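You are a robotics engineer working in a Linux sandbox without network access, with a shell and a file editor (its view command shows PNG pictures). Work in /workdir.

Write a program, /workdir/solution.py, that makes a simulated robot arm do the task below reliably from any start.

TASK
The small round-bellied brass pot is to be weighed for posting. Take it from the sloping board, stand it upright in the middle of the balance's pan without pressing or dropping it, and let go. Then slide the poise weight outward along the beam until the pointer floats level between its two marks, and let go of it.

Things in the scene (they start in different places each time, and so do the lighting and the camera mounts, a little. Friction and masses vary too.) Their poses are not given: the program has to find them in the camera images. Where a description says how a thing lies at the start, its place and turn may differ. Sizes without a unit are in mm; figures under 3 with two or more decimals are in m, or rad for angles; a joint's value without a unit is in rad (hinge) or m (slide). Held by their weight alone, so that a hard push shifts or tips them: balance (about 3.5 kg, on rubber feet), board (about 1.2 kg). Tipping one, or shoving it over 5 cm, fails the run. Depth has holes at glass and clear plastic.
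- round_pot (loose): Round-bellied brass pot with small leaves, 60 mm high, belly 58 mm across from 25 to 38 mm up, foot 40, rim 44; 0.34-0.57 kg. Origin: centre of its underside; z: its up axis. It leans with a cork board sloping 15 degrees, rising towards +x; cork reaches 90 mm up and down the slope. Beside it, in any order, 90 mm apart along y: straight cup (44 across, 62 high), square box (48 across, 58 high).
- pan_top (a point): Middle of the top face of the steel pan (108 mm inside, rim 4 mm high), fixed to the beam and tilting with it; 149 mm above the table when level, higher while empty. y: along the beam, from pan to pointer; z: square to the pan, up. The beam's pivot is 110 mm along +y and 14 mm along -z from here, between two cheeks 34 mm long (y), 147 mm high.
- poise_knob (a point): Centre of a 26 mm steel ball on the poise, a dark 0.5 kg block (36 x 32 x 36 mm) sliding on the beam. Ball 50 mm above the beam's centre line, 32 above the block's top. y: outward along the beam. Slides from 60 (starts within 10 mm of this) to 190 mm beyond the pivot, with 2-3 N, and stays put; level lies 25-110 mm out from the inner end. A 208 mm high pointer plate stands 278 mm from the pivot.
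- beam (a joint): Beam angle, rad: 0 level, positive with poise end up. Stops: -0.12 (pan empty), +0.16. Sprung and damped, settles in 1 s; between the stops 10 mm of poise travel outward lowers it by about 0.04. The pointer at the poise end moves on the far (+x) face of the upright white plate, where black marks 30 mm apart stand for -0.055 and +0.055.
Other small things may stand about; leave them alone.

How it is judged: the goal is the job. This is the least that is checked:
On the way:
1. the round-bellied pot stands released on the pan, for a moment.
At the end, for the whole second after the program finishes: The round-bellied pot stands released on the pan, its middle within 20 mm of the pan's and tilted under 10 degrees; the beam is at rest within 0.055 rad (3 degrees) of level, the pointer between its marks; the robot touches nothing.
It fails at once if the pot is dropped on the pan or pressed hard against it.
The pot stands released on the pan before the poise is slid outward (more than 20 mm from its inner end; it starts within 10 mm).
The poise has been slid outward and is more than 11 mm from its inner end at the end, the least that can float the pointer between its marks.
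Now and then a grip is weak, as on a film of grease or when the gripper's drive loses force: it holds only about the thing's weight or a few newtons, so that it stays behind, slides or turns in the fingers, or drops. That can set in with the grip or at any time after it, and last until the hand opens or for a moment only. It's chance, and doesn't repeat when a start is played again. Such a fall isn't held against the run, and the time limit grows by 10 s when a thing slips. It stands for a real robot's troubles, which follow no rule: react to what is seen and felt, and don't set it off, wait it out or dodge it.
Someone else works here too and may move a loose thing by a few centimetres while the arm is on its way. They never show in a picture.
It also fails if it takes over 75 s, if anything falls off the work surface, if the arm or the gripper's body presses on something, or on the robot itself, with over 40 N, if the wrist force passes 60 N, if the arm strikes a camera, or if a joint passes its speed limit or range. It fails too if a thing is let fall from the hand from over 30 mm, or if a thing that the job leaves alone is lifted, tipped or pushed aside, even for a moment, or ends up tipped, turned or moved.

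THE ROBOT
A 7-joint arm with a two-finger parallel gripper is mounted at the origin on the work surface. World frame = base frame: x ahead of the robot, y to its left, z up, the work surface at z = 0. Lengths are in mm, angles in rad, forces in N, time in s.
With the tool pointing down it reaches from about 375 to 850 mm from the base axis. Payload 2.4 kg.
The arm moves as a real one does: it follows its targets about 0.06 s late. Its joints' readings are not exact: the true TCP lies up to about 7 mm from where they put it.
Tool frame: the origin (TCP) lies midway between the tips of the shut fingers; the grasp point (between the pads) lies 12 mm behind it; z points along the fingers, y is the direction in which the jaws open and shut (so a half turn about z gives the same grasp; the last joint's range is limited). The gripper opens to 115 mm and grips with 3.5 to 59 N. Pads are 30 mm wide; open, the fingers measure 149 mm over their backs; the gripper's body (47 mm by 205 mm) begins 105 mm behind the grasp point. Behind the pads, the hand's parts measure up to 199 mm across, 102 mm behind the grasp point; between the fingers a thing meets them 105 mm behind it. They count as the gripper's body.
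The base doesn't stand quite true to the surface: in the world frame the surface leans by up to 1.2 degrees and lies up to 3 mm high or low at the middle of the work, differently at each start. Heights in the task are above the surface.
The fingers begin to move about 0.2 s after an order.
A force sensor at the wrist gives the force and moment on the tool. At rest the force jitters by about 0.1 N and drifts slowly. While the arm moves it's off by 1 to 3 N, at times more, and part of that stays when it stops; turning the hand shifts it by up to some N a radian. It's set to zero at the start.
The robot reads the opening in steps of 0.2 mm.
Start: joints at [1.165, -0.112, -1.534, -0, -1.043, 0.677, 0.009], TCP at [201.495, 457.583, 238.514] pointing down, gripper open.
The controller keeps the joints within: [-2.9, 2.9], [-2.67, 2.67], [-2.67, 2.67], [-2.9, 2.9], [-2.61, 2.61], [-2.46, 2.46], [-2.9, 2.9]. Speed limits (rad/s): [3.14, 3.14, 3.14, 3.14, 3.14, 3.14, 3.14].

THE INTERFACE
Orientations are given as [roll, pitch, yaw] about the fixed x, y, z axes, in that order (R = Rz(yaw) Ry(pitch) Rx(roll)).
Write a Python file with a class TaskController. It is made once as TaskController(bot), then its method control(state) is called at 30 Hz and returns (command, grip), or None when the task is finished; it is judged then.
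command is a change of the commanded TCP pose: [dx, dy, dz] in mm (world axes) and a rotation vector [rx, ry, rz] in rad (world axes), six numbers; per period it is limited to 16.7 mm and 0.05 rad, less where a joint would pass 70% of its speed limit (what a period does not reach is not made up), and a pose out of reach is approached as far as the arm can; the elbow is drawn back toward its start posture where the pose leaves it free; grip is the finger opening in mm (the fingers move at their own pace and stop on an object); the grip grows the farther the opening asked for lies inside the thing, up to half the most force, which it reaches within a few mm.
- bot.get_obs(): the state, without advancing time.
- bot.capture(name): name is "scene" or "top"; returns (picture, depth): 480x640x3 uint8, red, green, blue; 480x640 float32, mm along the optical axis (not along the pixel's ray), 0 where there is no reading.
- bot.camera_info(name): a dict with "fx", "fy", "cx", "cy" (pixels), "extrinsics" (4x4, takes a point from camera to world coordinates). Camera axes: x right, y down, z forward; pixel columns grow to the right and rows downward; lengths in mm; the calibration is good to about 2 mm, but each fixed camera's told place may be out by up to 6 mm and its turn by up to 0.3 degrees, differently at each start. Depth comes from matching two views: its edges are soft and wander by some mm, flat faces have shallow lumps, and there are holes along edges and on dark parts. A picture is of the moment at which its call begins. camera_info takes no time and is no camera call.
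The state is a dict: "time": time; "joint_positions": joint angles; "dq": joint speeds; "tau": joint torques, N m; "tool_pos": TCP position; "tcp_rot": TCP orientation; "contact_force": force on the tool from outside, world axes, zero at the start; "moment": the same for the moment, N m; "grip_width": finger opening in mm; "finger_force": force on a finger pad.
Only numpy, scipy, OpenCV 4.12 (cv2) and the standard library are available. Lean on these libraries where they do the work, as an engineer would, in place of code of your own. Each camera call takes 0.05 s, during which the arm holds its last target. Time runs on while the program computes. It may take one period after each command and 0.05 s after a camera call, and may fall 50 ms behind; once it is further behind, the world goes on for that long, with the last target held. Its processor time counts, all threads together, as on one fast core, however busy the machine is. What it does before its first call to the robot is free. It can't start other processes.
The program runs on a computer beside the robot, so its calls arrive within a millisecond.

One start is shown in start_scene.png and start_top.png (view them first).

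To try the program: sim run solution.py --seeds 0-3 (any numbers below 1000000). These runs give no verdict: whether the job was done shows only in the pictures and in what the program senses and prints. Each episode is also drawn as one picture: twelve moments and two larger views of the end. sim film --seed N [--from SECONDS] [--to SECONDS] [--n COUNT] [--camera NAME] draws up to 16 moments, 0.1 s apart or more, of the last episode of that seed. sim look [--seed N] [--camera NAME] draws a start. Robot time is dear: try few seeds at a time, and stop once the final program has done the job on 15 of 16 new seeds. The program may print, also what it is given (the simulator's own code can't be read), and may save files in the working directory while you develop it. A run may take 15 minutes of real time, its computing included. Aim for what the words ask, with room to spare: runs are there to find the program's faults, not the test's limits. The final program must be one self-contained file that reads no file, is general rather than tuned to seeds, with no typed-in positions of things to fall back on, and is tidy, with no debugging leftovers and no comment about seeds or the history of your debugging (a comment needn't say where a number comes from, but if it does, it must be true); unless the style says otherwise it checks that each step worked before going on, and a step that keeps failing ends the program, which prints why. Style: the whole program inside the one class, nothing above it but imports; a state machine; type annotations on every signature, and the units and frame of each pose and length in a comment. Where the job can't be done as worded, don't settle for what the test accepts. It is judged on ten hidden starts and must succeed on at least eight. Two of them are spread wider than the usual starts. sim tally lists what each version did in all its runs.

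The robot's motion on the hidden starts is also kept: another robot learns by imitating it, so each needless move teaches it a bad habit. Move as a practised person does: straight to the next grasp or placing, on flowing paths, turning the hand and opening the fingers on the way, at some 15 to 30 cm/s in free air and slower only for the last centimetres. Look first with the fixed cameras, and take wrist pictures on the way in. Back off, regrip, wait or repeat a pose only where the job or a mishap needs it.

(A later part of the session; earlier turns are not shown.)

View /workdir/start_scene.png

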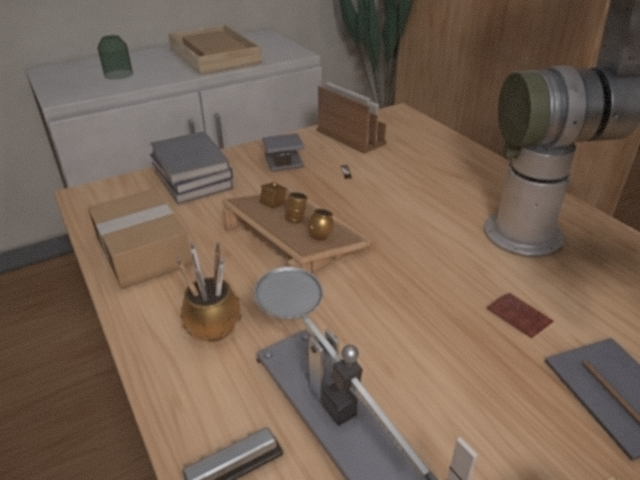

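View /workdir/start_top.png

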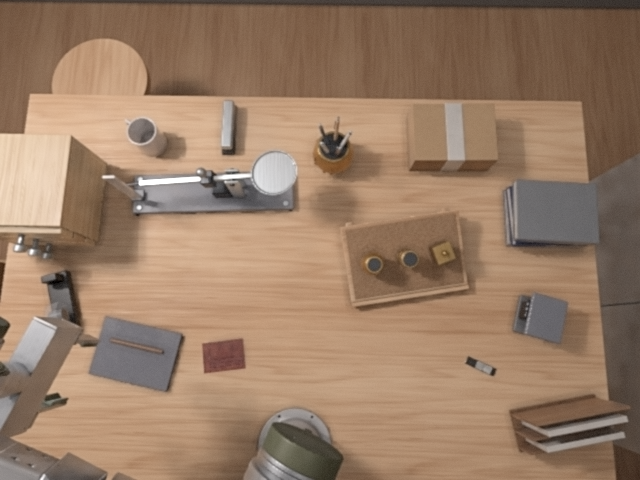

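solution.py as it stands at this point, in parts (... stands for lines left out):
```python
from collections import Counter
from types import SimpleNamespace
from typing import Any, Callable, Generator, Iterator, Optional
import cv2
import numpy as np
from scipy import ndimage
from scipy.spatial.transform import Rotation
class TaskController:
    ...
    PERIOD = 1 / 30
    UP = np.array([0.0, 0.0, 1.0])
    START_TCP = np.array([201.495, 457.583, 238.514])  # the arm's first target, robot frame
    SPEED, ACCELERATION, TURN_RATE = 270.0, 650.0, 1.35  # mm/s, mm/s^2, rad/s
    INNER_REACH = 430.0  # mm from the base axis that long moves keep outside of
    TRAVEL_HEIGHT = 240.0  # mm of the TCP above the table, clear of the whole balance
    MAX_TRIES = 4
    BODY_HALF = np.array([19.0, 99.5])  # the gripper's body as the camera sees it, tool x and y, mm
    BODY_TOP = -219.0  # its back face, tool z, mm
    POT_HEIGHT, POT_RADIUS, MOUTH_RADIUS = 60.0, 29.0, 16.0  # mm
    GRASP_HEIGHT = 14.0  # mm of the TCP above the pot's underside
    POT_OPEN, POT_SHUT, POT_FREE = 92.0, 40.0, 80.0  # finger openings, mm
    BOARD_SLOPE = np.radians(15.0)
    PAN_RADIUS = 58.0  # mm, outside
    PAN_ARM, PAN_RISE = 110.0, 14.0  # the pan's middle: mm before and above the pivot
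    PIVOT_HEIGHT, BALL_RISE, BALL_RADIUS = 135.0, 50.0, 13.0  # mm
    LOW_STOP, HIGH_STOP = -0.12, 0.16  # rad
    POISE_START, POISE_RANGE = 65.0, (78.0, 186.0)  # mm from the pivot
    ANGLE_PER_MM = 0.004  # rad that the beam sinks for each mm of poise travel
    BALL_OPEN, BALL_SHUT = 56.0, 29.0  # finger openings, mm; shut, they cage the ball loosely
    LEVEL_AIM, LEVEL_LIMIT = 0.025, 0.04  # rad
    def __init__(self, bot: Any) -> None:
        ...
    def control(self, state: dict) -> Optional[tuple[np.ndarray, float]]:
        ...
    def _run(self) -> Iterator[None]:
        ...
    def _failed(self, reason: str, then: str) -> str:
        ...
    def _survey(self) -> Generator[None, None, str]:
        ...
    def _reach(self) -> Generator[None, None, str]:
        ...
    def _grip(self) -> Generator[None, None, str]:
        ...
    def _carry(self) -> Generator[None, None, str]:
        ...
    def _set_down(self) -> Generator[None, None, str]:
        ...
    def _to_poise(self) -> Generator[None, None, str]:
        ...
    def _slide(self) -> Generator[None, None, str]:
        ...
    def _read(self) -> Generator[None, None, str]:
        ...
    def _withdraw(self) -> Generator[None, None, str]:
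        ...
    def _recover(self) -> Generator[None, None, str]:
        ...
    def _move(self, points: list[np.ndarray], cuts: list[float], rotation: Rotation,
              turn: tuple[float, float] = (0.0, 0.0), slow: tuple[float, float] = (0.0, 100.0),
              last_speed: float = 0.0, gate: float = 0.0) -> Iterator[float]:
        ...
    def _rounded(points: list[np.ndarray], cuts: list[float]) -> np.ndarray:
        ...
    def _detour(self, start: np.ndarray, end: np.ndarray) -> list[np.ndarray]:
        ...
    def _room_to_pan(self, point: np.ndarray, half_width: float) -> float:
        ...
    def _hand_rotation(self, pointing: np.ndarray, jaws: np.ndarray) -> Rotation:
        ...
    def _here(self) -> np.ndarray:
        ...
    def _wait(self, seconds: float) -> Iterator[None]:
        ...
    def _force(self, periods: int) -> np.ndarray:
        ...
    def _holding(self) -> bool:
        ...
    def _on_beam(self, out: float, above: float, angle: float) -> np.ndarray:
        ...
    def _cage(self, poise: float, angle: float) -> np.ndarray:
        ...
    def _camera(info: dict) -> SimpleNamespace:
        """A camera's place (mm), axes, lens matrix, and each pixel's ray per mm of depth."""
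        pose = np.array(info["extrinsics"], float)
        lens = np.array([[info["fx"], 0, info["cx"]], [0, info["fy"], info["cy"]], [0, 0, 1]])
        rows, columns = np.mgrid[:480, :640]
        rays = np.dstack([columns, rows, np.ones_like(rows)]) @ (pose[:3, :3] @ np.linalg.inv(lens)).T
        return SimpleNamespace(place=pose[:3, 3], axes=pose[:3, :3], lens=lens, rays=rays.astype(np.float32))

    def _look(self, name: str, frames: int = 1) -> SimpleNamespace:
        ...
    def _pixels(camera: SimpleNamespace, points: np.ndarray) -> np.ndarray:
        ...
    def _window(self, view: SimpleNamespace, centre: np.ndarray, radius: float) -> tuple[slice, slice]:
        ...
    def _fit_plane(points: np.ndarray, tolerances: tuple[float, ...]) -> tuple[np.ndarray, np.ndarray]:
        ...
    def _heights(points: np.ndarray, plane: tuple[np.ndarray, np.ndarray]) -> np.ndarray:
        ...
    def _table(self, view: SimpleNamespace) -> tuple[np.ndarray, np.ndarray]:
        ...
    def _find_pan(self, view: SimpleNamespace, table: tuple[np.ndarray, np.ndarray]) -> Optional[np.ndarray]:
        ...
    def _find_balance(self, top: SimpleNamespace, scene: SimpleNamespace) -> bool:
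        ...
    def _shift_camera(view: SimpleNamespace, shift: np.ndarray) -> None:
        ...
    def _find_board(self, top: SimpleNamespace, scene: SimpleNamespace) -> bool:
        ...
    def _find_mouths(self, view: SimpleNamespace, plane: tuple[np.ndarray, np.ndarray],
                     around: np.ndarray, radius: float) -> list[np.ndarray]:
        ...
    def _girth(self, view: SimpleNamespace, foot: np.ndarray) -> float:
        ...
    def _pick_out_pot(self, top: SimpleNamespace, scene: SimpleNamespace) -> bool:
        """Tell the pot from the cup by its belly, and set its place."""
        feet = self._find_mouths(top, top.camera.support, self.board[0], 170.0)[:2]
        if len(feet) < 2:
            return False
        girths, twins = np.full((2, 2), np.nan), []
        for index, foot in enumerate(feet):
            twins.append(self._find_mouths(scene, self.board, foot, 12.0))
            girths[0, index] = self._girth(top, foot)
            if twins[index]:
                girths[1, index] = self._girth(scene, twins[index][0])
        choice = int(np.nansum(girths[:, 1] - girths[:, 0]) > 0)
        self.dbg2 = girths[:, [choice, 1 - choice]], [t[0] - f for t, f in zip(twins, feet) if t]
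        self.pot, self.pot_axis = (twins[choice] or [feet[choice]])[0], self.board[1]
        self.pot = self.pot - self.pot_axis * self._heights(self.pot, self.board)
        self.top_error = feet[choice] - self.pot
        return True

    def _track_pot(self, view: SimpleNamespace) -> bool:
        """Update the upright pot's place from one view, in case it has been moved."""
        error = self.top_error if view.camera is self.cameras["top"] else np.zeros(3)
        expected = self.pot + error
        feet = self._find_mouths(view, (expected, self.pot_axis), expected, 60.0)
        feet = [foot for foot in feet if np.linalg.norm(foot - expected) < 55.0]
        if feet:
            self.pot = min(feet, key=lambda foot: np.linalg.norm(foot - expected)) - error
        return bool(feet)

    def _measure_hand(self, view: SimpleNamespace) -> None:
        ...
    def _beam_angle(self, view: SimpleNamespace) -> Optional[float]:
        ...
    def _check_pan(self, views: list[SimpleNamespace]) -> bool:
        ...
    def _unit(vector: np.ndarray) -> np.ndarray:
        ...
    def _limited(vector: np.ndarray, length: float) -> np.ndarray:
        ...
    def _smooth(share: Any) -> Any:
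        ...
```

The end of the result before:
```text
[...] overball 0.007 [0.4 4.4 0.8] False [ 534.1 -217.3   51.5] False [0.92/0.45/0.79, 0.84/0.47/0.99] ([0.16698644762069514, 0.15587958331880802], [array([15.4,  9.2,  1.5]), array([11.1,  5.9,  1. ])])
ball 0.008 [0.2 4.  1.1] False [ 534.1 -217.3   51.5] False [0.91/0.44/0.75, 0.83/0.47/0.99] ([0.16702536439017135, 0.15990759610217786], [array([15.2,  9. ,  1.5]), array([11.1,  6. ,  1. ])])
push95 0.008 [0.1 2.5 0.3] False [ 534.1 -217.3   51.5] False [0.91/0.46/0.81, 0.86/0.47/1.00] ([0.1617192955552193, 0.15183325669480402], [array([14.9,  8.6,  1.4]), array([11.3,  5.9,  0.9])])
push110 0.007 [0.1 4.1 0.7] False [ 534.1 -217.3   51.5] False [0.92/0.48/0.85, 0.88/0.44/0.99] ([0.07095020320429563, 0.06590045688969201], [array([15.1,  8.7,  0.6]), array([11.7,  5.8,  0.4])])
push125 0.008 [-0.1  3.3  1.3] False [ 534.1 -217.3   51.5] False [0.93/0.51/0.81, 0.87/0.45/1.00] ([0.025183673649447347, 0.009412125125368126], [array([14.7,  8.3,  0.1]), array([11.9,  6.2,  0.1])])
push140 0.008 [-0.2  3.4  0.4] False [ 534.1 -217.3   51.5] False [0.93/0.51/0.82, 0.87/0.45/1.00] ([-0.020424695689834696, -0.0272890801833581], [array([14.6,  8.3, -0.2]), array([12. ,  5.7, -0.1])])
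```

```bash
cd /workdir; python3 - <<'E'
import re
s=open('solution.py').read()
s=''.join(l for l in s.splitlines(True) if 'self.dbg' not in l)
s=s.replace('''        self.pot, self.pot_axis = (twins[choice] or [feet[choice]])[0], self.board[1]
        self.pot = self.pot - self.pot_axis * self._heights(self.pot, self.board)
        self.top_error = feet[choice] - self.pot
''','''        seen = [feet[choice], *twins[choice][:1]]
        self.pot, self.pot_axis = np.mean(seen, axis=0), self.board[1]
        for view, foot in zip((top, scene), seen):
            view.camera.pot_error = foot - self.pot
''').replace('''        error = self.top_error if view.camera is self.cameras["top"] else np.zeros(3)
''','''        error = view.camera.pot_error
''').replace("rays=rays.astype(np.float32))","rays=rays.astype(np.float32),\n                               pot_error=np.zeros(3))")
open('solution.py','w').write(s)
E
cat > wrap_tail.py <<'E'

import pickle as _pk
_Base = TaskController
class TaskController(_Base):
    def __init__(s, bot):
        np.set_printoptions(suppress=True, precision=1, linewidth=200)
        s.log=[]; s.looks=[]; s.tag=''; s.info={n:bot.camera_info(n) for n in ('top','scene')}
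        s.id=int(abs(s.info['top']['extrinsics'][0,3])*1000)%100000
        for n in [n for n in dir(_Base) if n[1:] in ('survey','reach','grip','carry','set_down','to_poise','slide','read','withdraw','recover','search','put_back')]:
            def w(n=n,f=getattr(s,n)):
                s.tag=n[1:]; s.line=getattr(s,'line','')+f" {s.tag}@{s.state['time']:.1f}"
                if n=='_slide': print(f"  slide {s.poise:.0f}->{s.poise_goal:.0f} W {s.weight:.2f} (lift {s.empty_force-s.lifted_force:.2f})")
                return (yield from f())
            setattr(s,n,w)
        class B:
            def __getattr__(b,k): return getattr(bot,k)
            def capture(b,n):
                st=bot.get_obs(); r=bot.capture(n); s.looks.append((s.tag,n,st,r[0],(r[1]*10).clip(0,65000).astype(np.uint16))); return r
        super().__init__(B())
    def _track_pot(s,v,*a):
        p=s.pot.copy(); r=super()._track_pot(v,*a); print(f"  track {s.state['time']:.1f}",r,s.pot-p,'hand',s.hand_offset); return r
    def _check_pan(s,vs):
        r=super()._check_pan(vs); pan=s._on_beam(-110,14,s.angle); n=s._on_beam(0,1,s.angle)-s.pivot
        print(f"  pan {s.tag} {r} ang",[a if a is None else round(a,3) for a in map(s._beam_angle,vs)],*[(f-pan)@s.beam_axes for v in vs for f in s._find_mouths(v,(pan,n),pan,40.)[:1]],'hand',s.hand_offset); return r
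    def control(s,st):
        r=super().control(st)
        s.log.append(dict(st,tag=s.tag,cp=s.position.copy(),g=s.opening))
        if r is None or st['time']>72:
            print('  id',s.id,s.line)
            _pk.dump(dict(log=s.log,looks=s.looks[:38],info=s.info),open(f'/workdir/data/r{s.id}.pkl','wb')); return None
        return r
E
cat > go.sh <<'E'
cat solution.py wrap_tail.py > dbg.py; sim run dbg.py --seeds $1 | sed 's/peaks (forces.*limit)//' | grep -v printed:
E
bash go.sh 0-3
```

```text
seed 0: ran (18.15 s)
  : {'wrist_N': 10.8, 'joint_speed': 0.32}
      track 2.1 True [ 0.  -0.1  0. ] hand [0. 0. 0.]
      track 3.0 True [0.1 0.2 0. ] hand [-1.5 -2.7 -0.5]
      track 3.4 True [0. 0. 0.] hand [-1.2 -3.8 -0.1]
      pan to_poise True ang [0.161] [-0.   5.2  0.9] hand [-1.7 -1.5  0.4]
      slide 65->139 W 5.08 (lift 4.42)
      pan read True ang [0.054, 0.049] [-1.6  3.8  0.2] [-5.   0.6  0. ] hand [-1.7 -1.5  0.4]
      slide 139->152 W 5.08 (lift 4.42)
      pan read True ang [-0.01, -0.005] [-1.6  3.7 -0. ] [-5.3  0.  -0. ] hand [-1.7 -1.5  0.4]
      pan withdraw True ang [-0.003, 0.003] [-2.   3.4  0. ] [-5.1  0.7  0. ] hand [-1.7 -1.5  0.4]
    Done: the beam lies at +0.000 rad
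      id 65058  survey@0.0 reach@0.0 grip@4.2 carry@4.8 set_down@6.9 to_poise@9.0 slide@11.2 read@12.9 slide@14.0 read@14.9 withdraw@16.0
seed 1: ran (17.42 s)
  : {'wrist_N': 10.77, 'joint_speed': 0.55}
      track 1.8 True [0. 0. 0.] hand [0. 0. 0.]
      track 2.7 True [-0.3 -0.2 -0.1] hand [ 8.   4.  -6.7]
      track 3.2 True [-0.2 -0.1 -0.1] hand [ 9.8  4.7 -5.9]
      pan to_poise True ang [0.161] [-3.9  4.2  0.7] hand [ 7.6  4.5 -7.3]
      slide 65->115 W 4.01 (lift 4.44)
      pan read True ang [0.044, 0.046] [-4.7  3.   0.1] [-8.4  0.9  0. ] hand [ 7.6  4.5 -7.3]
      slide 115->126 W 4.01 (lift 4.44)
      pan read True ang [-0.005, 0.005] [-5.3  2.9  0. ] [-8.6  1.4  0. ] hand [ 7.6  4.5 -7.3]
      pan withdraw True ang [-0.011, -0.002] [-4.7  3.1 -0. ] [-8.8  0.8 -0. ] hand [ 7.6  4.5 -7.3]
    Done: the beam lies at -0.007 rad
      id 68731  survey@0.0 reach@0.0 grip@4.0 carry@4.6 set_down@6.6 to_poise@8.7 slide@10.9 read@12.2 slide@13.3 read@14.2 withdraw@15.3
seed 2: ran (16.48 s)
  : {'wrist_N': 10.32, 'joint_speed': 0.32}; upsets: ['balance was moved 19 mm at 8.6 s']
      track 2.5 True [0.1 0.4 0. ] hand [0. 0. 0.]
      track 3.5 True [0.2 0.1 0.1] hand [ 4.5  9.2 -7.2]
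      track 3.9 True [-0.1  0.  -0. ] hand [ 5.2  9.9 -9.7]
      pan to_poise True ang [0.161] [0.2 4.4 0.7] hand [ 3.3  9.1 -8.1]
      slide 65->130 W 4.69 (lift 4.86)
      pan read True ang [0.023, 0.011] [0.7 5.1 0.1] [0.4 0.9 0. ] hand [ 3.3  9.1 -8.1]
      pan withdraw True ang [0.035, 0.016] [-0.1  4.   0.1] [0.2 1.5 0. ] hand [ 3.3  9.1 -8.1]
    Done: the beam lies at +0.025 rad
      id 53936  survey@0.0 reach@0.0 grip@4.7 carry@5.3 set_down@7.6 to_poise@9.5 slide@11.7 read@13.2 withdraw@14.3
seed 3: ran (14.25 s)
  : {'wrist_N': 36.61, 'joint_speed': 0.55}; upsets: ['balance was moved 25 mm at 2.4 s']
      track 2.6 True [ 0. -0.  0.] hand [0. 0. 0.]
      track 3.5 True [0.1 0.1 0. ] hand [8.8 8.1 0.9]
      track 4.0 True [0. 0. 0.] hand [ 6.5  5.9 -0.6]
      pan to_poise True ang [0.19] [1.  3.9 0.8] hand [ 6.2  8.1 -1.3]
      slide 65->130 W 4.69 (lift 4.42)
    12.2 s: the poise does not slide
      pan withdraw True ang [0.196, 0.191] [ 0.1 -4.6 -0.9] [-5.2 -8.4 -1.6] hand [ 6.2  8.1 -1.3]
      id 45649  survey@0.0 reach@0.0 grip@4.8 carry@5.4 set_down@7.3 to_poise@9.6 slide@11.8 withdraw@12.2
seed 0 drawn, picture: /workdir/pics/film_17_0.png
seed 1 drawn, picture: /workdir/pics/film_17_1.png
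seed 2 drawn, picture: /workdir/pics/film_17_2.png
seed 3 drawn, picture: /workdir/pics/film_17_3.png
4 run
```

View /workdir/pics/film_17_2.png

View /workdir/pics/film_17_3.png

```bash
cd /workdir; cat > lg.py <<'E'
import pickle,sys,numpy as np
np.set_printoptions(suppress=True,linewidth=200,precision=1)
d=pickle.load(open(f'data/r{sys.argv[1]}.pkl','rb')); a,b,k=map(float,sys.argv[2:5])
L=d['log']
for i,s in enumerate(L):
    if a<=s['time']<=b and i%k==0 and i: print(f"{s['time']:.2f} {s['tag']:8s}",s['tool_pos'],s['tool_pos']-s['cp'],'v%.0f'%(np.linalg.norm(s['tool_pos']-L[i-1]['tool_pos'])/(s['time']-L[i-1]['time'])),'F',s['contact_force'],'w %.1f f %.1f'%(s['grip_width'],s['finger_force']),'q7 %.1f'%s['joint_positions'][6])
E
python3 lg.py 53936 4.4 9.8 2; echo; python3 lg.py 45649 0 4.8 3
```

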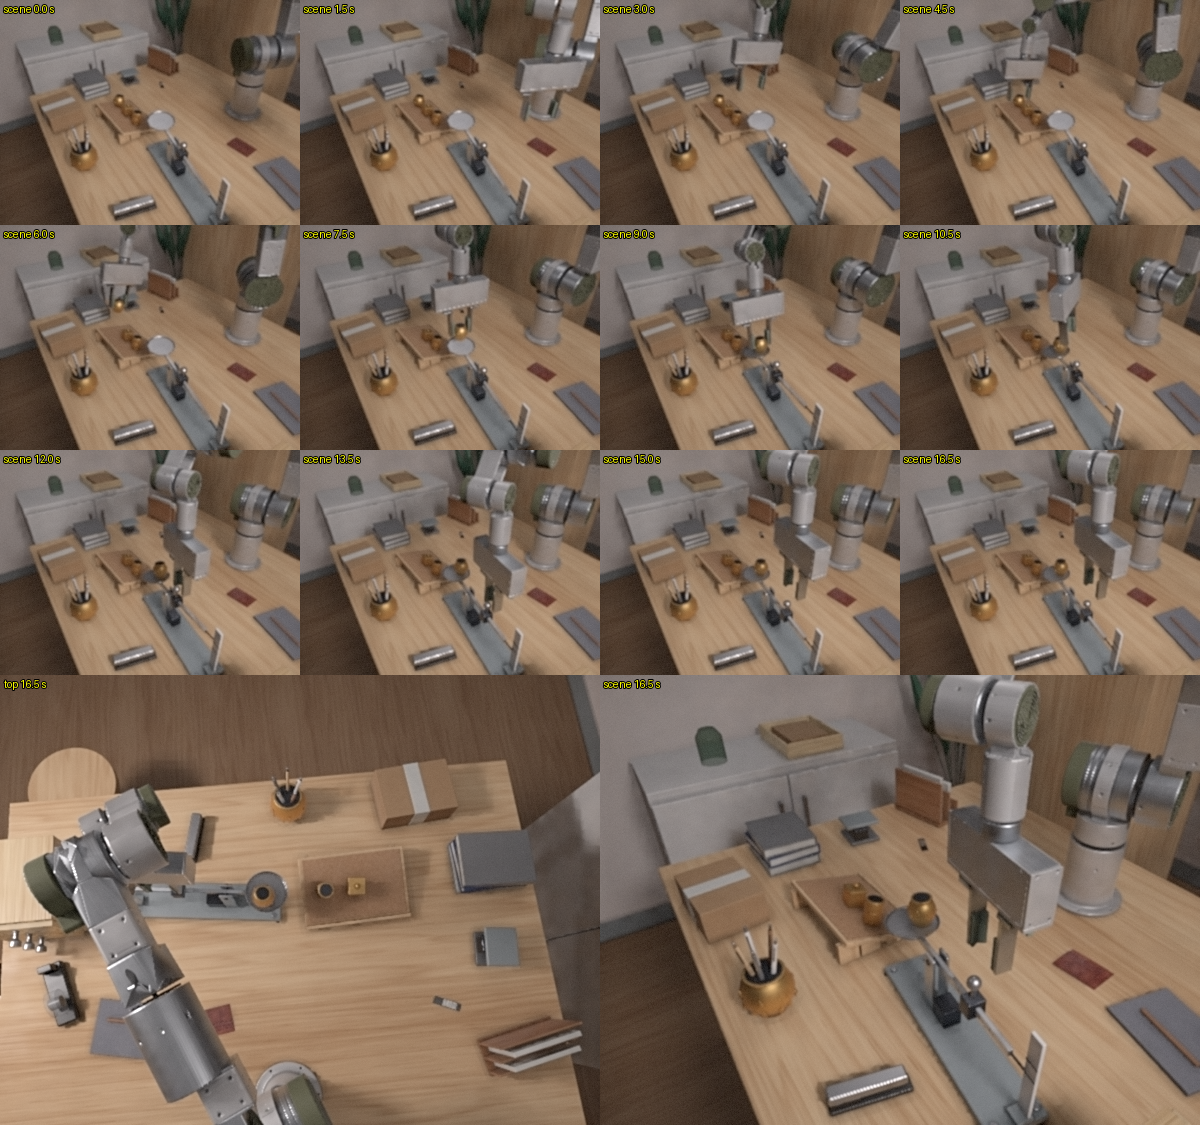

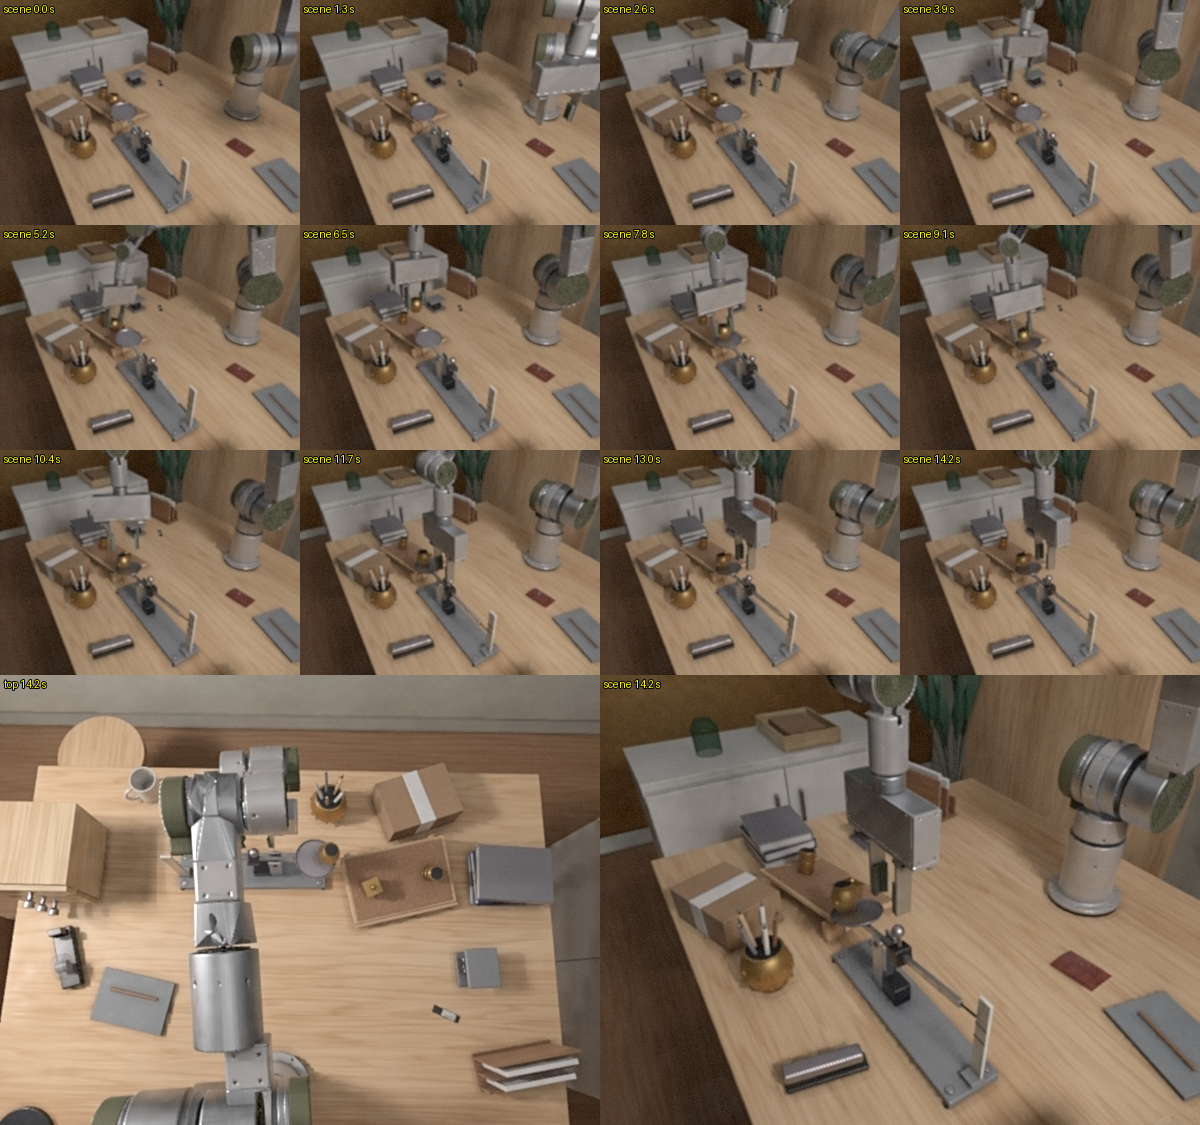

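```text
4.42 reach    [ 551.4 -343.5   82.5] [-2.  -0.8  6.3] v54 F [-0.6  0.1  0.4] w 92.1 f 0.0 q7 -2.3
4.48 reach    [ 553.6 -343.9   79.4] [-1.1 -1.3  7.6] v60 F [-0.4  0.5  1.1] w 92.1 f 0.0 q7 -2.3
4.55 reach    [ 554.9 -343.6   74.9] [-1.  -1.1  7.6] v74 F [-0.   0.5  0.4] w 92.1 f 0.0 q7 -2.3
4.62 reach    [ 555.7 -342.9   69.7] [-1.1 -0.5  5.8] v79 F [ 0.  -0.1  1. ] w 92.1 f 0.0 q7 -2.3
4.68 reach    [ 556.4 -342.3   64.8] [-0.6  0.   1.7] v72 F [ 0.  -0.2  0.5] w 92.1 f 0.0 q7 -2.3
4.75 grip     [ 556.  -341.4   61.7] [-1.   0.9 -1.4] v40 F [ 0.   0.7 -0.8] w 92.1 f 0.0 q7 -2.3
4.82 grip     [ 556.2 -341.6   61.8] [-0.8  0.8 -1.2] v20 F [ 0.2  1.  -0.2] w 92.1 f 0.0 q7 -2.3
4.88 grip     [ 557.3 -342.5   62.9] [ 0.3 -0.2 -0.2] v20 F [ 0.7 -0.3  1.1] w 92.1 f 0.0 q7 -2.3
4.95 grip     [ 556.7 -342.1   62.1] [-0.3  0.3 -1. ] v25 F [-0.3  0.4 -0.3] w 90.5 f 0.0 q7 -2.3
5.02 grip     [ 556.7 -342.    62. ] [-0.3  0.3 -1.1] v11 F [-0.4  0.7 -0.5] w 84.3 f 0.0 q7 -2.3
5.08 grip     [ 557.2 -342.5   62.7] [ 0.2 -0.2 -0.3] v11 F [0.2 0.1 0.5] w 76.6 f 0.0 q7 -2.3
5.15 grip     [ 556.8 -342.2   62.2] [-0.2  0.2 -0.9] v17 F [-0.3 -0.   0. ] w 68.4 f 0.0 q7 -2.3
5.22 grip     [ 556.6 -342.    62. ] [-0.4  0.3 -1.1] v3 F [-0.4  0.3 -0.3] w 60.1 f 0.0 q7 -2.3
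5.28 grip     [ 556.4 -342.1   62. ] [-0.6  0.3 -1. ] v2 F [-1.3  0.3  0.3] w 57.4 f 29.5 q7 -2.3
5.35 carry    [ 556.4 -342.    62. ] [-0.2  0.3 -2.5] v0 F [-1.7  0.2 -0.3] w 57.4 f 29.5 q7 -2.3
5.42 carry    [ 556.4 -342.    62. ] [ 0.9  0.4 -6.6] v1 F [-1.3  0.3  0.1] w 57.4 f 29.5 q7 -2.3
5.48 carry    [ 555.5 -341.1   62.1] [  1.8   1.5 -13.5] v37 F [ 1.  -0.6 -6.1] w 57.4 f 29.5 q7 -2.3
5.55 carry    [ 551.8 -337.5   64.8] [  0.5   5.4 -20.6] v100 F [-1.1  0.9 -7.7] w 57.4 f 29.5 q7 -2.3
5.62 carry    [ 549.6 -335.8   74. ] [  0.    7.2 -24.3] v165 F [-0.9  2.  -7.1] w 57.4 f 29.5 q7 -2.3
5.68 carry    [ 549.6 -338.1   88.9] [  0.3   4.9 -25.3] v245 F [ 0.4 -0.  -7.2] w 57.4 f 29.5 q7 -2.3
5.75 carry    [ 550.3 -340.5  107. ] [  1.1   2.5 -25.1] v280 F [ 0.5 -0.6 -5.7] w 57.4 f 29.5 q7 -2.3
5.82 carry    [ 550.6 -341.6  126.3] [  1.4   1.1 -23.8] v292 F [ 0.2  0.5 -6.1] w 57.4 f 29.5 q7 -2.3
5.88 carry    [ 550.5 -343.1  145.7] [  1.5  -3.  -22.2] v289 F [ 1.1 -0.9 -4.5] w 57.4 f 29.5 q7 -2.3
5.95 carry    [ 549.5 -344.6  163.9] [  1.  -10.3 -21. ] v271 F [-0.9 -2.2 -5.5] w 57.4 f 29.5 q7 -2.3
6.02 carry    [ 548.9 -340.9  181.2] [  1.1 -15.6 -17.8] v267 F [-0.5 -1.3 -5. ] w 57.4 f 29.5 q7 -2.3
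6.08 carry    [ 548.6 -333.   197.2] [  1.8 -19.7 -12.7] v266 F [-1.3 -0.8 -3.5] w 57.4 f 29.5 q7 -2.2
6.15 carry    [ 548.5 -322.6  210.3] [  2.9 -24.7  -7.4] v247 F [-0.   0.  -3.7] w 57.4 f 29.5 q7 -2.2
6.22 carry    [ 547.5 -308.8  219.5] [  3.2 -28.2  -2.8] v255 F [ 0.3 -1.5 -3.9] w 57.4 f 29.5 q7 -2.2
6.28 carry    [ 546.2 -291.1  226.1] [  3.3 -28.4   2.2] v293 F [-1.3 -0.1 -5.3] w 57.4 f 29.5 q7 -2.1
6.35 carry    [ 547.  -273.5  232. ] [  5.6 -28.7   8. ] v272 F [-0.1  2.3 -3.1] w 57.4 f 29.5 q7 -2.1
6.42 carry    [ 547.1 -255.8  233.6] [  7.1 -28.9   9.6] v270 F [ 0.6 -0.5 -4.1] w 57.4 f 29.5 q7 -2.0
6.48 carry    [ 544.4 -236.7  232. ] [  5.8 -27.8   8. ] v296 F [ 0.4  1.5 -4.5] w 57.4 f 29.5 q7 -2.0
6.55 carry    [ 542.2 -217.8  230.9] [  5.  -26.9   6.9] v280 F [ 0.5  0.5 -6.2] w 57.4 f 29.5 q7 -1.9
6.62 carry    [ 541.4 -200.   231. ] [  5.7 -26.9   7. ] v266 F [-0.2 -1.4 -6.2] w 57.4 f 29.5 q7 -1.9
6.68 carry    [ 540.7 -182.   231.3] [  6.4 -26.9   7.3] v271 F [ 0.   0.4 -6.4] w 57.4 f 29.5 q7 -1.8
6.75 carry    [ 539.4 -163.8  231.2] [  6.5 -26.7   7.3] v275 F [ 1.4  0.8 -5.2] w 57.4 f 29.5 q7 -1.8
6.82 carry    [ 538.1 -145.6  231. ] [  6.6 -26.4   7.1] v273 F [ 2.1  0.9 -4.5] w 57.4 f 29.5 q7 -1.8
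6.88 carry    [ 536.9 -127.5  231. ] [  6.8 -26.3   7. ] v273 F [ 0.9 -0.3 -3.9] w 57.4 f 29.5 q7 -1.7
6.95 carry    [ 535.7 -109.4  230.9] [  7.  -26.1   6.9] v272 F [ 0.5  0.2 -4.7] w 57.4 f 29.5 q7 -1.7
7.07 carry    [534.  -79.2 230.9] [  6.5 -14.    7.1] v253 F [ 0.4 12.1 -4.9] w 57.4 f 29.5 q7 -1.6
7.13 carry    [532.7 -77.5 230.3] [  6.  -30.5   7.1] v36 F [ 0.7 -9.9 -4.9] w 57.4 f 29.5 q7 -1.6
7.20 carry    [531.8 -58.2 229.5] [  5.9 -28.2   6.8] v371 F [ 0.8  0.7 -5.4] w 57.4 f 29.5 q7 -1.6
7.27 carry    [531.  -37.7 228.8] [  6.  -21.7   6.8] v264 F [ 0.3  2.2 -3.7] w 57.4 f 29.5 q7 -1.5
7.33 carry    [530.3 -23.4 228.2] [  5.9 -18.    9.6] v218 F [-0.5  0.3 -5.8] w 57.4 f 29.5 q7 -1.5
7.40 carry    [529.4  -9.7 226.9] [  5.5 -11.3  14.8] v191 F [ 0.6  2.9 -4. ] w 57.4 f 29.5 q7 -1.5
7.47 carry    [527.3  -1.7 222.1] [ 3.7 -6.9 18.4] v139 F [ 0.   0.7 -2.9] w 57.4 f 29.5 q7 -1.4
7.53 carry    [525.4   3.6 212.3] [ 1.8 -2.5 14.9] v182 F [ 1.   1.3 -4.9] w 57.4 f 29.5 q7 -1.4
7.60 carry    [522.4   5.7 202.4] [-1.2 -0.6  8.1] v144 F [-0.3  0.9 -6.7] w 57.4 f 29.5 q7 -1.4
7.67 set_down [521.5   5.4 196.8] [-2.  -0.6  5.2] v68 F [-0.3 -0.  -6.8] w 57.4 f 29.5 q7 -1.4
7.73 set_down [523.2   5.5 194.6] [-0.3 -0.3  5.5] v41 F [-0.1  0.3 -5.8] w 57.4 f 29.5 q7 -1.4
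7.80 set_down [525.    5.4 192.7] [ 1.5 -0.1  6.4] v38 F [ 0.4  0.3 -4.4] w 57.4 f 29.5 q7 -1.4
7.87 set_down [524.7   5.4 189.6] [1.3 0.2 5.9] v54 F [-0.3 -0.1 -4.9] w 57.4 f 29.5 q7 -1.4
7.93 set_down [523.6   5.5 185.8] [0.2 0.6 4.8] v58 F [-0.7  0.  -5.3] w 57.4 f 29.5 q7 -1.4
8.00 set_down [523.4   5.4 182.6] [-0.   0.7  4.2] v45 F [-0.   0.1 -4.1] w 57.4 f 29.5 q7 -1.4
8.07 set_down [523.7   5.5 179.9] [0.4 1.1 4.2] v40 F [-0.3  1.  -3.5] w 57.4 f 29.5 q7 -1.4
8.13 set_down [523.9   5.6 177.2] [0.6 1.5 4.1] v42 F [-0.1  0.4 -3. ] w 57.4 f 29.5 q7 -1.5
8.20 set_down [523.8   5.3 173.9] [0.5 1.5 3.5] v52 F [ 0.4  0.1 -3.2] w 57.4 f 29.5 q7 -1.5
8.27 set_down [523.5   4.6 170.5] [0.3 1.1 2.8] v51 F [-0.1  0.2 -3.6] w 57.4 f 29.5 q7 -1.5
8.33 set_down [523.3   3.8 167.5] [0.2 0.5 2.4] v45 F [ 0.5  0.3 -3. ] w 57.4 f 29.5 q7 -1.5
8.40 set_down [523.2   3.2 164.9] [0.1 0.1 2.4] v40 F [ 0.7  0.5 -3. ] w 57.4 f 29.5 q7 -1.5
8.47 set_down [523.1   2.5 162.5] [-0.1 -0.3  2.6] v36 F [ 0.8 -0.4 -2.9] w 57.4 f 29.5 q7 -1.6
8.53 set_down [523.    1.9 160.4] [-0.1 -0.6  2.7] v32 F [ 0.4  0.4 -2.6] w 57.4 f 29.5 q7 -1.6
8.60 set_down [522.9   1.5 158.6] [-0.1 -0.8  2.7] v26 F [ 0.2 -0.2 -3.1] w 57.4 f 29.5 q7 -1.6
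8.67 set_down [523.    1.3 157.1] [-0.1 -0.9  2.6] v22 F [-0.3 -0.2 -2.1] w 57.4 f 29.5 q7 -1.6
8.73 set_down [523.    1.5 155.5] [-0.  -0.6  2.1] v25 F [ 0.1 -0.5 -2.9] w 57.4 f 29.5 q7 -1.6
8.80 set_down [523.    1.7 154.2] [-0.  -0.3  1.7] v18 F [-0.2 -0.7 -2.1] w 57.4 f 29.5 q7 -1.6
8.87 set_down [523.    1.6 153.1] [ 0.  -0.3  1.5] v15 F [-0.5 -0.6 -1.6] w 57.4 f 29.5 q7 -1.6
8.93 set_down [523.2   1.6 152.3] [ 0.2 -0.2  1.4] v12 F [-0.2 -0.7 -1.8] w 57.4 f 29.5 q7 -1.6
9.00 set_down [523.3   1.6 151.6] [ 0.3 -0.1  1.4] v11 F [-0.6 -1.  -1.2] w 57.4 f 29.5 q7 -1.6
9.07 set_down [523.4   1.7 150.9] [ 0.4 -0.   1.4] v11 F [-0.4 -1.4 -1. ] w 57.4 f 29.5 q7 -1.6
9.13 set_down [523.4   1.7 150.6] [ 0.4 -0.1  0.2] v1 F [-1.  -1.5  2.2] w 57.4 f 29.5 q7 -1.6
9.20 set_down [523.5   1.7 150.6] [ 0.5 -0.1  0.2] v1 F [-1.1 -1.8  2.8] w 57.4 f 29.5 q7 -1.6
9.27 set_down [523.4   1.7 150.6] [ 0.5 -0.1  0.2] v0 F [-1.1 -1.9  2.8] w 57.4 f 29.5 q7 -1.6
9.33 set_down [523.6   1.8 150.6] [ 0.6 -0.   0.1] v5 F [-0.5 -0.9  0.1] w 58.7 f 0.0 q7 -1.6
9.40 set_down [523.6   2.8 150.4] [ 0.6  1.  -0.1] v19 F [-0.1  0.9  0.1] w 65.1 f 0.0 q7 -1.6
9.47 set_down [523.8   2.5 150.5] [0.8 0.7 0. ] v15 F [ 0.3 -0.1  0. ] w 72.8 f 0.0 q7 -1.6
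9.53 to_poise [523.7   2.7 150.6] [ 0.7  0.9 -1.3] v11 F [-0.2 -0.2  0.1] w 78.1 f 0.0 q7 -1.6
9.60 to_poise [523.7   2.7 150.4] [ 0.7  1.  -5.9] v5 F [ 0.1 -0.2 -0.2] w 79.5 f 0.0 q7 -1.6
9.67 to_poise [523.2   2.5 150.8] [  0.3   1.  -12.7] v17 F [ 0.6  0.2 -0.7] w 79.8 f 0.0 q7 -1.6
9.73 to_poise [520.9   2.7 154.2] [ -2.    1.3 -19.4] v78 F [ 0.2 -0.6 -2.4] w 80.0 f 0.0 q7 -1.6
9.80 to_poise [520.3   2.6 163.5] [ -2.6   1.4 -23.1] v163 F [-0.2 -0.7 -2. ] w 80.0 f 0.0 q7 -1.6

0.30 reach    [200.3 456.2 235.4] [-3.   1.3 -3.2] v1 F [-0.2  0.1  0. ] w 115.0 f 0.0 q7 0.0
0.40 reach    [201.5 455.4 236.3] [-7.4  8.4 -2.5] v45 F [-1.5  0.8 -1. ] w 115.0 f 0.0 q7 0.0
0.50 reach    [208.6 448.7 239.4] [-9.7 15.   0.2] v123 F [-1.2 -0.1  0.6] w 110.8 f 0.0 q7 -0.0
0.60 reach    [217.9 433.7 239.8] [-13.4  18.6   0. ] v200 F [-0.9  1.2  0.1] w 99.5 f 0.0 q7 -0.0
0.70 reach    [231.5 414.6 240.7] [-15.3  21.6   0.3] v256 F [-0.2  1.3 -0. ] w 93.0 f 0.0 q7 -0.1
0.80 reach    [247.6 392.  241.9] [-14.5  21.2   0.9] v277 F [-0.3  0.4 -1.5] w 92.1 f 0.0 q7 -0.2
0.90 reach    [263.2 369.8 242.8] [-14.1  21.4   1.3] v271 F [ 0.3  1.3 -1. ] w 92.1 f 0.0 q7 -0.2
1.00 reach    [278.3 347.4 243.4] [-13.8  21.5   1.5] v270 F [-0.3  0.5 -0.7] w 92.1 f 0.0 q7 -0.3
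1.10 reach    [293.2 324.8 243.9] [-13.5  21.7   1.7] v270 F [ 0.5  0.3 -0.9] w 92.1 f 0.0 q7 -0.3
1.20 reach    [307.7 302.1 244.3] [-13.2  21.9   1.9] v270 F [-0.3 -0.1 -0.8] w 92.1 f 0.0 q7 -0.4
1.30 reach    [322.  279.2 244.6] [-12.9  22.1   2. ] v270 F [-0.2 -0.4 -0.4] w 92.1 f 0.0 q7 -0.5
1.40 reach    [335.9 256.1 244.8] [-12.5  22.3   2.2] v270 F [-0.1 -0.4 -0.5] w 92.1 f 0.0 q7 -0.6
1.50 reach    [349.5 232.8 244.9] [-12.2  22.5   2.4] v270 F [-1.   0.2 -1.3] w 92.1 f 0.0 q7 -0.7
1.60 reach    [362.8 209.3 244.8] [-11.8  22.7   2.5] v270 F [-0.7 -0.8  1.5] w 92.1 f 0.0 q7 -0.7
1.70 reach    [375.7 185.6 244.6] [-11.5  22.9   2.7] v270 F [0.4 0.2 1.1] w 92.1 f 0.0 q7 -0.8
1.80 reach    [388.  161.1 244.3] [-11.3  22.6   2.8] v277 F [ 0.1 -0.4 -0.3] w 92.1 f 0.0 q7 -0.9
1.90 reach    [399.4 135.2 243.6] [-11.7  21.    2.7] v286 F [-0.  -0.6 -1.7] w 92.1 f 0.0 q7 -1.0
2.00 reach    [410.6 110.1 242.9] [-11.9  20.4   2.7] v267 F [-0.7  0.5  0.6] w 92.1 f 0.0 q7 -1.1
2.10 reach    [421.8  85.8 242.2] [-11.5  20.7   2.9] v269 F [-1.5 -0.1  0.2] w 92.1 f 0.0 q7 -1.2
2.20 reach    [432.4  61.1 241.6] [-11.4  21.    3.4] v268 F [-0.4  0.6 -0.8] w 92.1 f 0.0 q7 -1.3
2.30 reach    [443.1  36.3 242.7] [-10.5  21.3   5.5] v273 F [ 1.1 -0.2  0.5] w 92.1 f 0.0 q7 -1.4
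2.40 reach    [451.9  11.3 240.1] [-11.2  21.5   4.3] v264 F [-0.5 -0.4  1.5] w 92.1 f 0.0 q7 -1.5
2.50 reach    [459.5 -13.7 236.5] [-12.4  22.    2.1] v263 F [-0.8 -0.7 -0.6] w 92.1 f 0.0 q7 -1.6
2.65 reach    [470.9 -49.9 233.3] [-9.4 11.4  0.6] v245 F [ 2.  -8.2 -1.9] w 92.1 f 0.0 q7 -1.7
2.75 reach    [476.6 -62.1 233.7] [-11.5  25.    2.8] v325 F [1.1 0.7 1.1] w 92.1 f 0.0 q7 -1.8
2.85 reach    [484.2 -89.3 231.4] [-11.   23.8   2.4] v246 F [ 0.1  0.9 -0.3] w 92.1 f 0.0 q7 -1.9
2.95 reach    [ 491.4 -115.6  228.9] [-10.3  23.6   2.1] v272 F [-1.1 -0.4 -1. ] w 92.1 f 0.0 q7 -2.0
3.05 reach    [ 498.9 -141.9  226.9] [-8.7 23.5  2.5] v277 F [-1.  -0.8 -0.3] w 92.1 f 0.0 q7 -2.1
3.15 reach    [ 505.  -168.2  224.6] [-7.8 23.6  2.6] v268 F [-1.4  0.8 -0.3] w 92.1 f 0.0 q7 -2.1
3.25 reach    [ 510.  -194.4  221.8] [-7.4 23.9  2.5] v268 F [-0.1 -0.6 -0.9] w 92.1 f 0.0 q7 -2.2
3.35 reach    [ 514.4 -220.7  218.9] [-6.9 24.2  2.5] v269 F [-0.7 -0.5 -0.9] w 92.1 f 0.0 q7 -2.3
3.45 reach    [ 518.2 -247.1  215.8] [-7.  24.4  2.3] v268 F [-1.6  0.6 -0.5] w 92.1 f 0.0 q7 -2.4
3.60 reach    [ 523.4 -285.6  209.9] [-5.4 12.7  2.2] v258 F [ 0.7 -8.4 -0.6] w 92.1 f 0.0 q7 -2.4
3.70 reach    [ 527.5 -295.   208.9] [-3.1 30.5 13.6] v294 F [2.6 5.6 2.6] w 92.1 f 0.0 q7 -2.5
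3.80 reach    [ 529.2 -329.5  196.1] [-6.3 14.7 19.4] v315 F [-0.8 -1.2  0.4] w 92.1 f 0.0 q7 -2.5
3.90 reach    [ 531.7 -344.7  174.4] [-11.1   8.8  21.8] v266 F [-1.3 -0.4  0.4] w 92.1 f 0.0 q7 -2.6
4.05 reach    [ 541.2 -353.9  140.2] [-9.5  1.1 13. ] v224 F [ 1.8 -1.4 -3.5] w 92.1 f 0.0 q7 -2.6
4.15 reach    [ 551.4 -361.   132.5] [-6.7 -8.6 25.7] v279 F [ 1.6 -3.4  3.1] w 92.1 f 0.0 q7 -2.6
4.25 reach    [ 557.7 -354.1  107.3] [-5.4 -3.4 15.1] v319 F [-0.2  0.2 -1.5] w 92.1 f 0.0 q7 -2.6
4.35 reach    [ 560.2 -348.5   88.2] [-5.7  1.4  4.6] v142 F [-0.8  0.  -2.3] w 92.1 f 0.0 q7 -2.6
4.45 reach    [ 565.4 -349.7   82.1] [-2.4 -0.4  5.2] v61 F [-0.9  0.1  0.1] w 92.1 f 0.0 q7 -2.6
4.55 reach    [ 568.8 -350.4   77.8] [-1.  -1.5  7.6] v59 F [-0.5  0.5  0.4] w 92.1 f 0.0 q7 -2.6
4.65 reach    [ 570.4 -349.5   70.7] [-1.2 -1.1  7. ] v79 F [-0.7  0.4  0.1] w 92.1 f 0.0 q7 -2.6
4.75 reach    [ 571.6 -348.4   63.3] [-0.6 -0.1  1.5] v71 F [ 0.   0.1 -0.8] w 92.1 f 0.0 q7 -2.6
```

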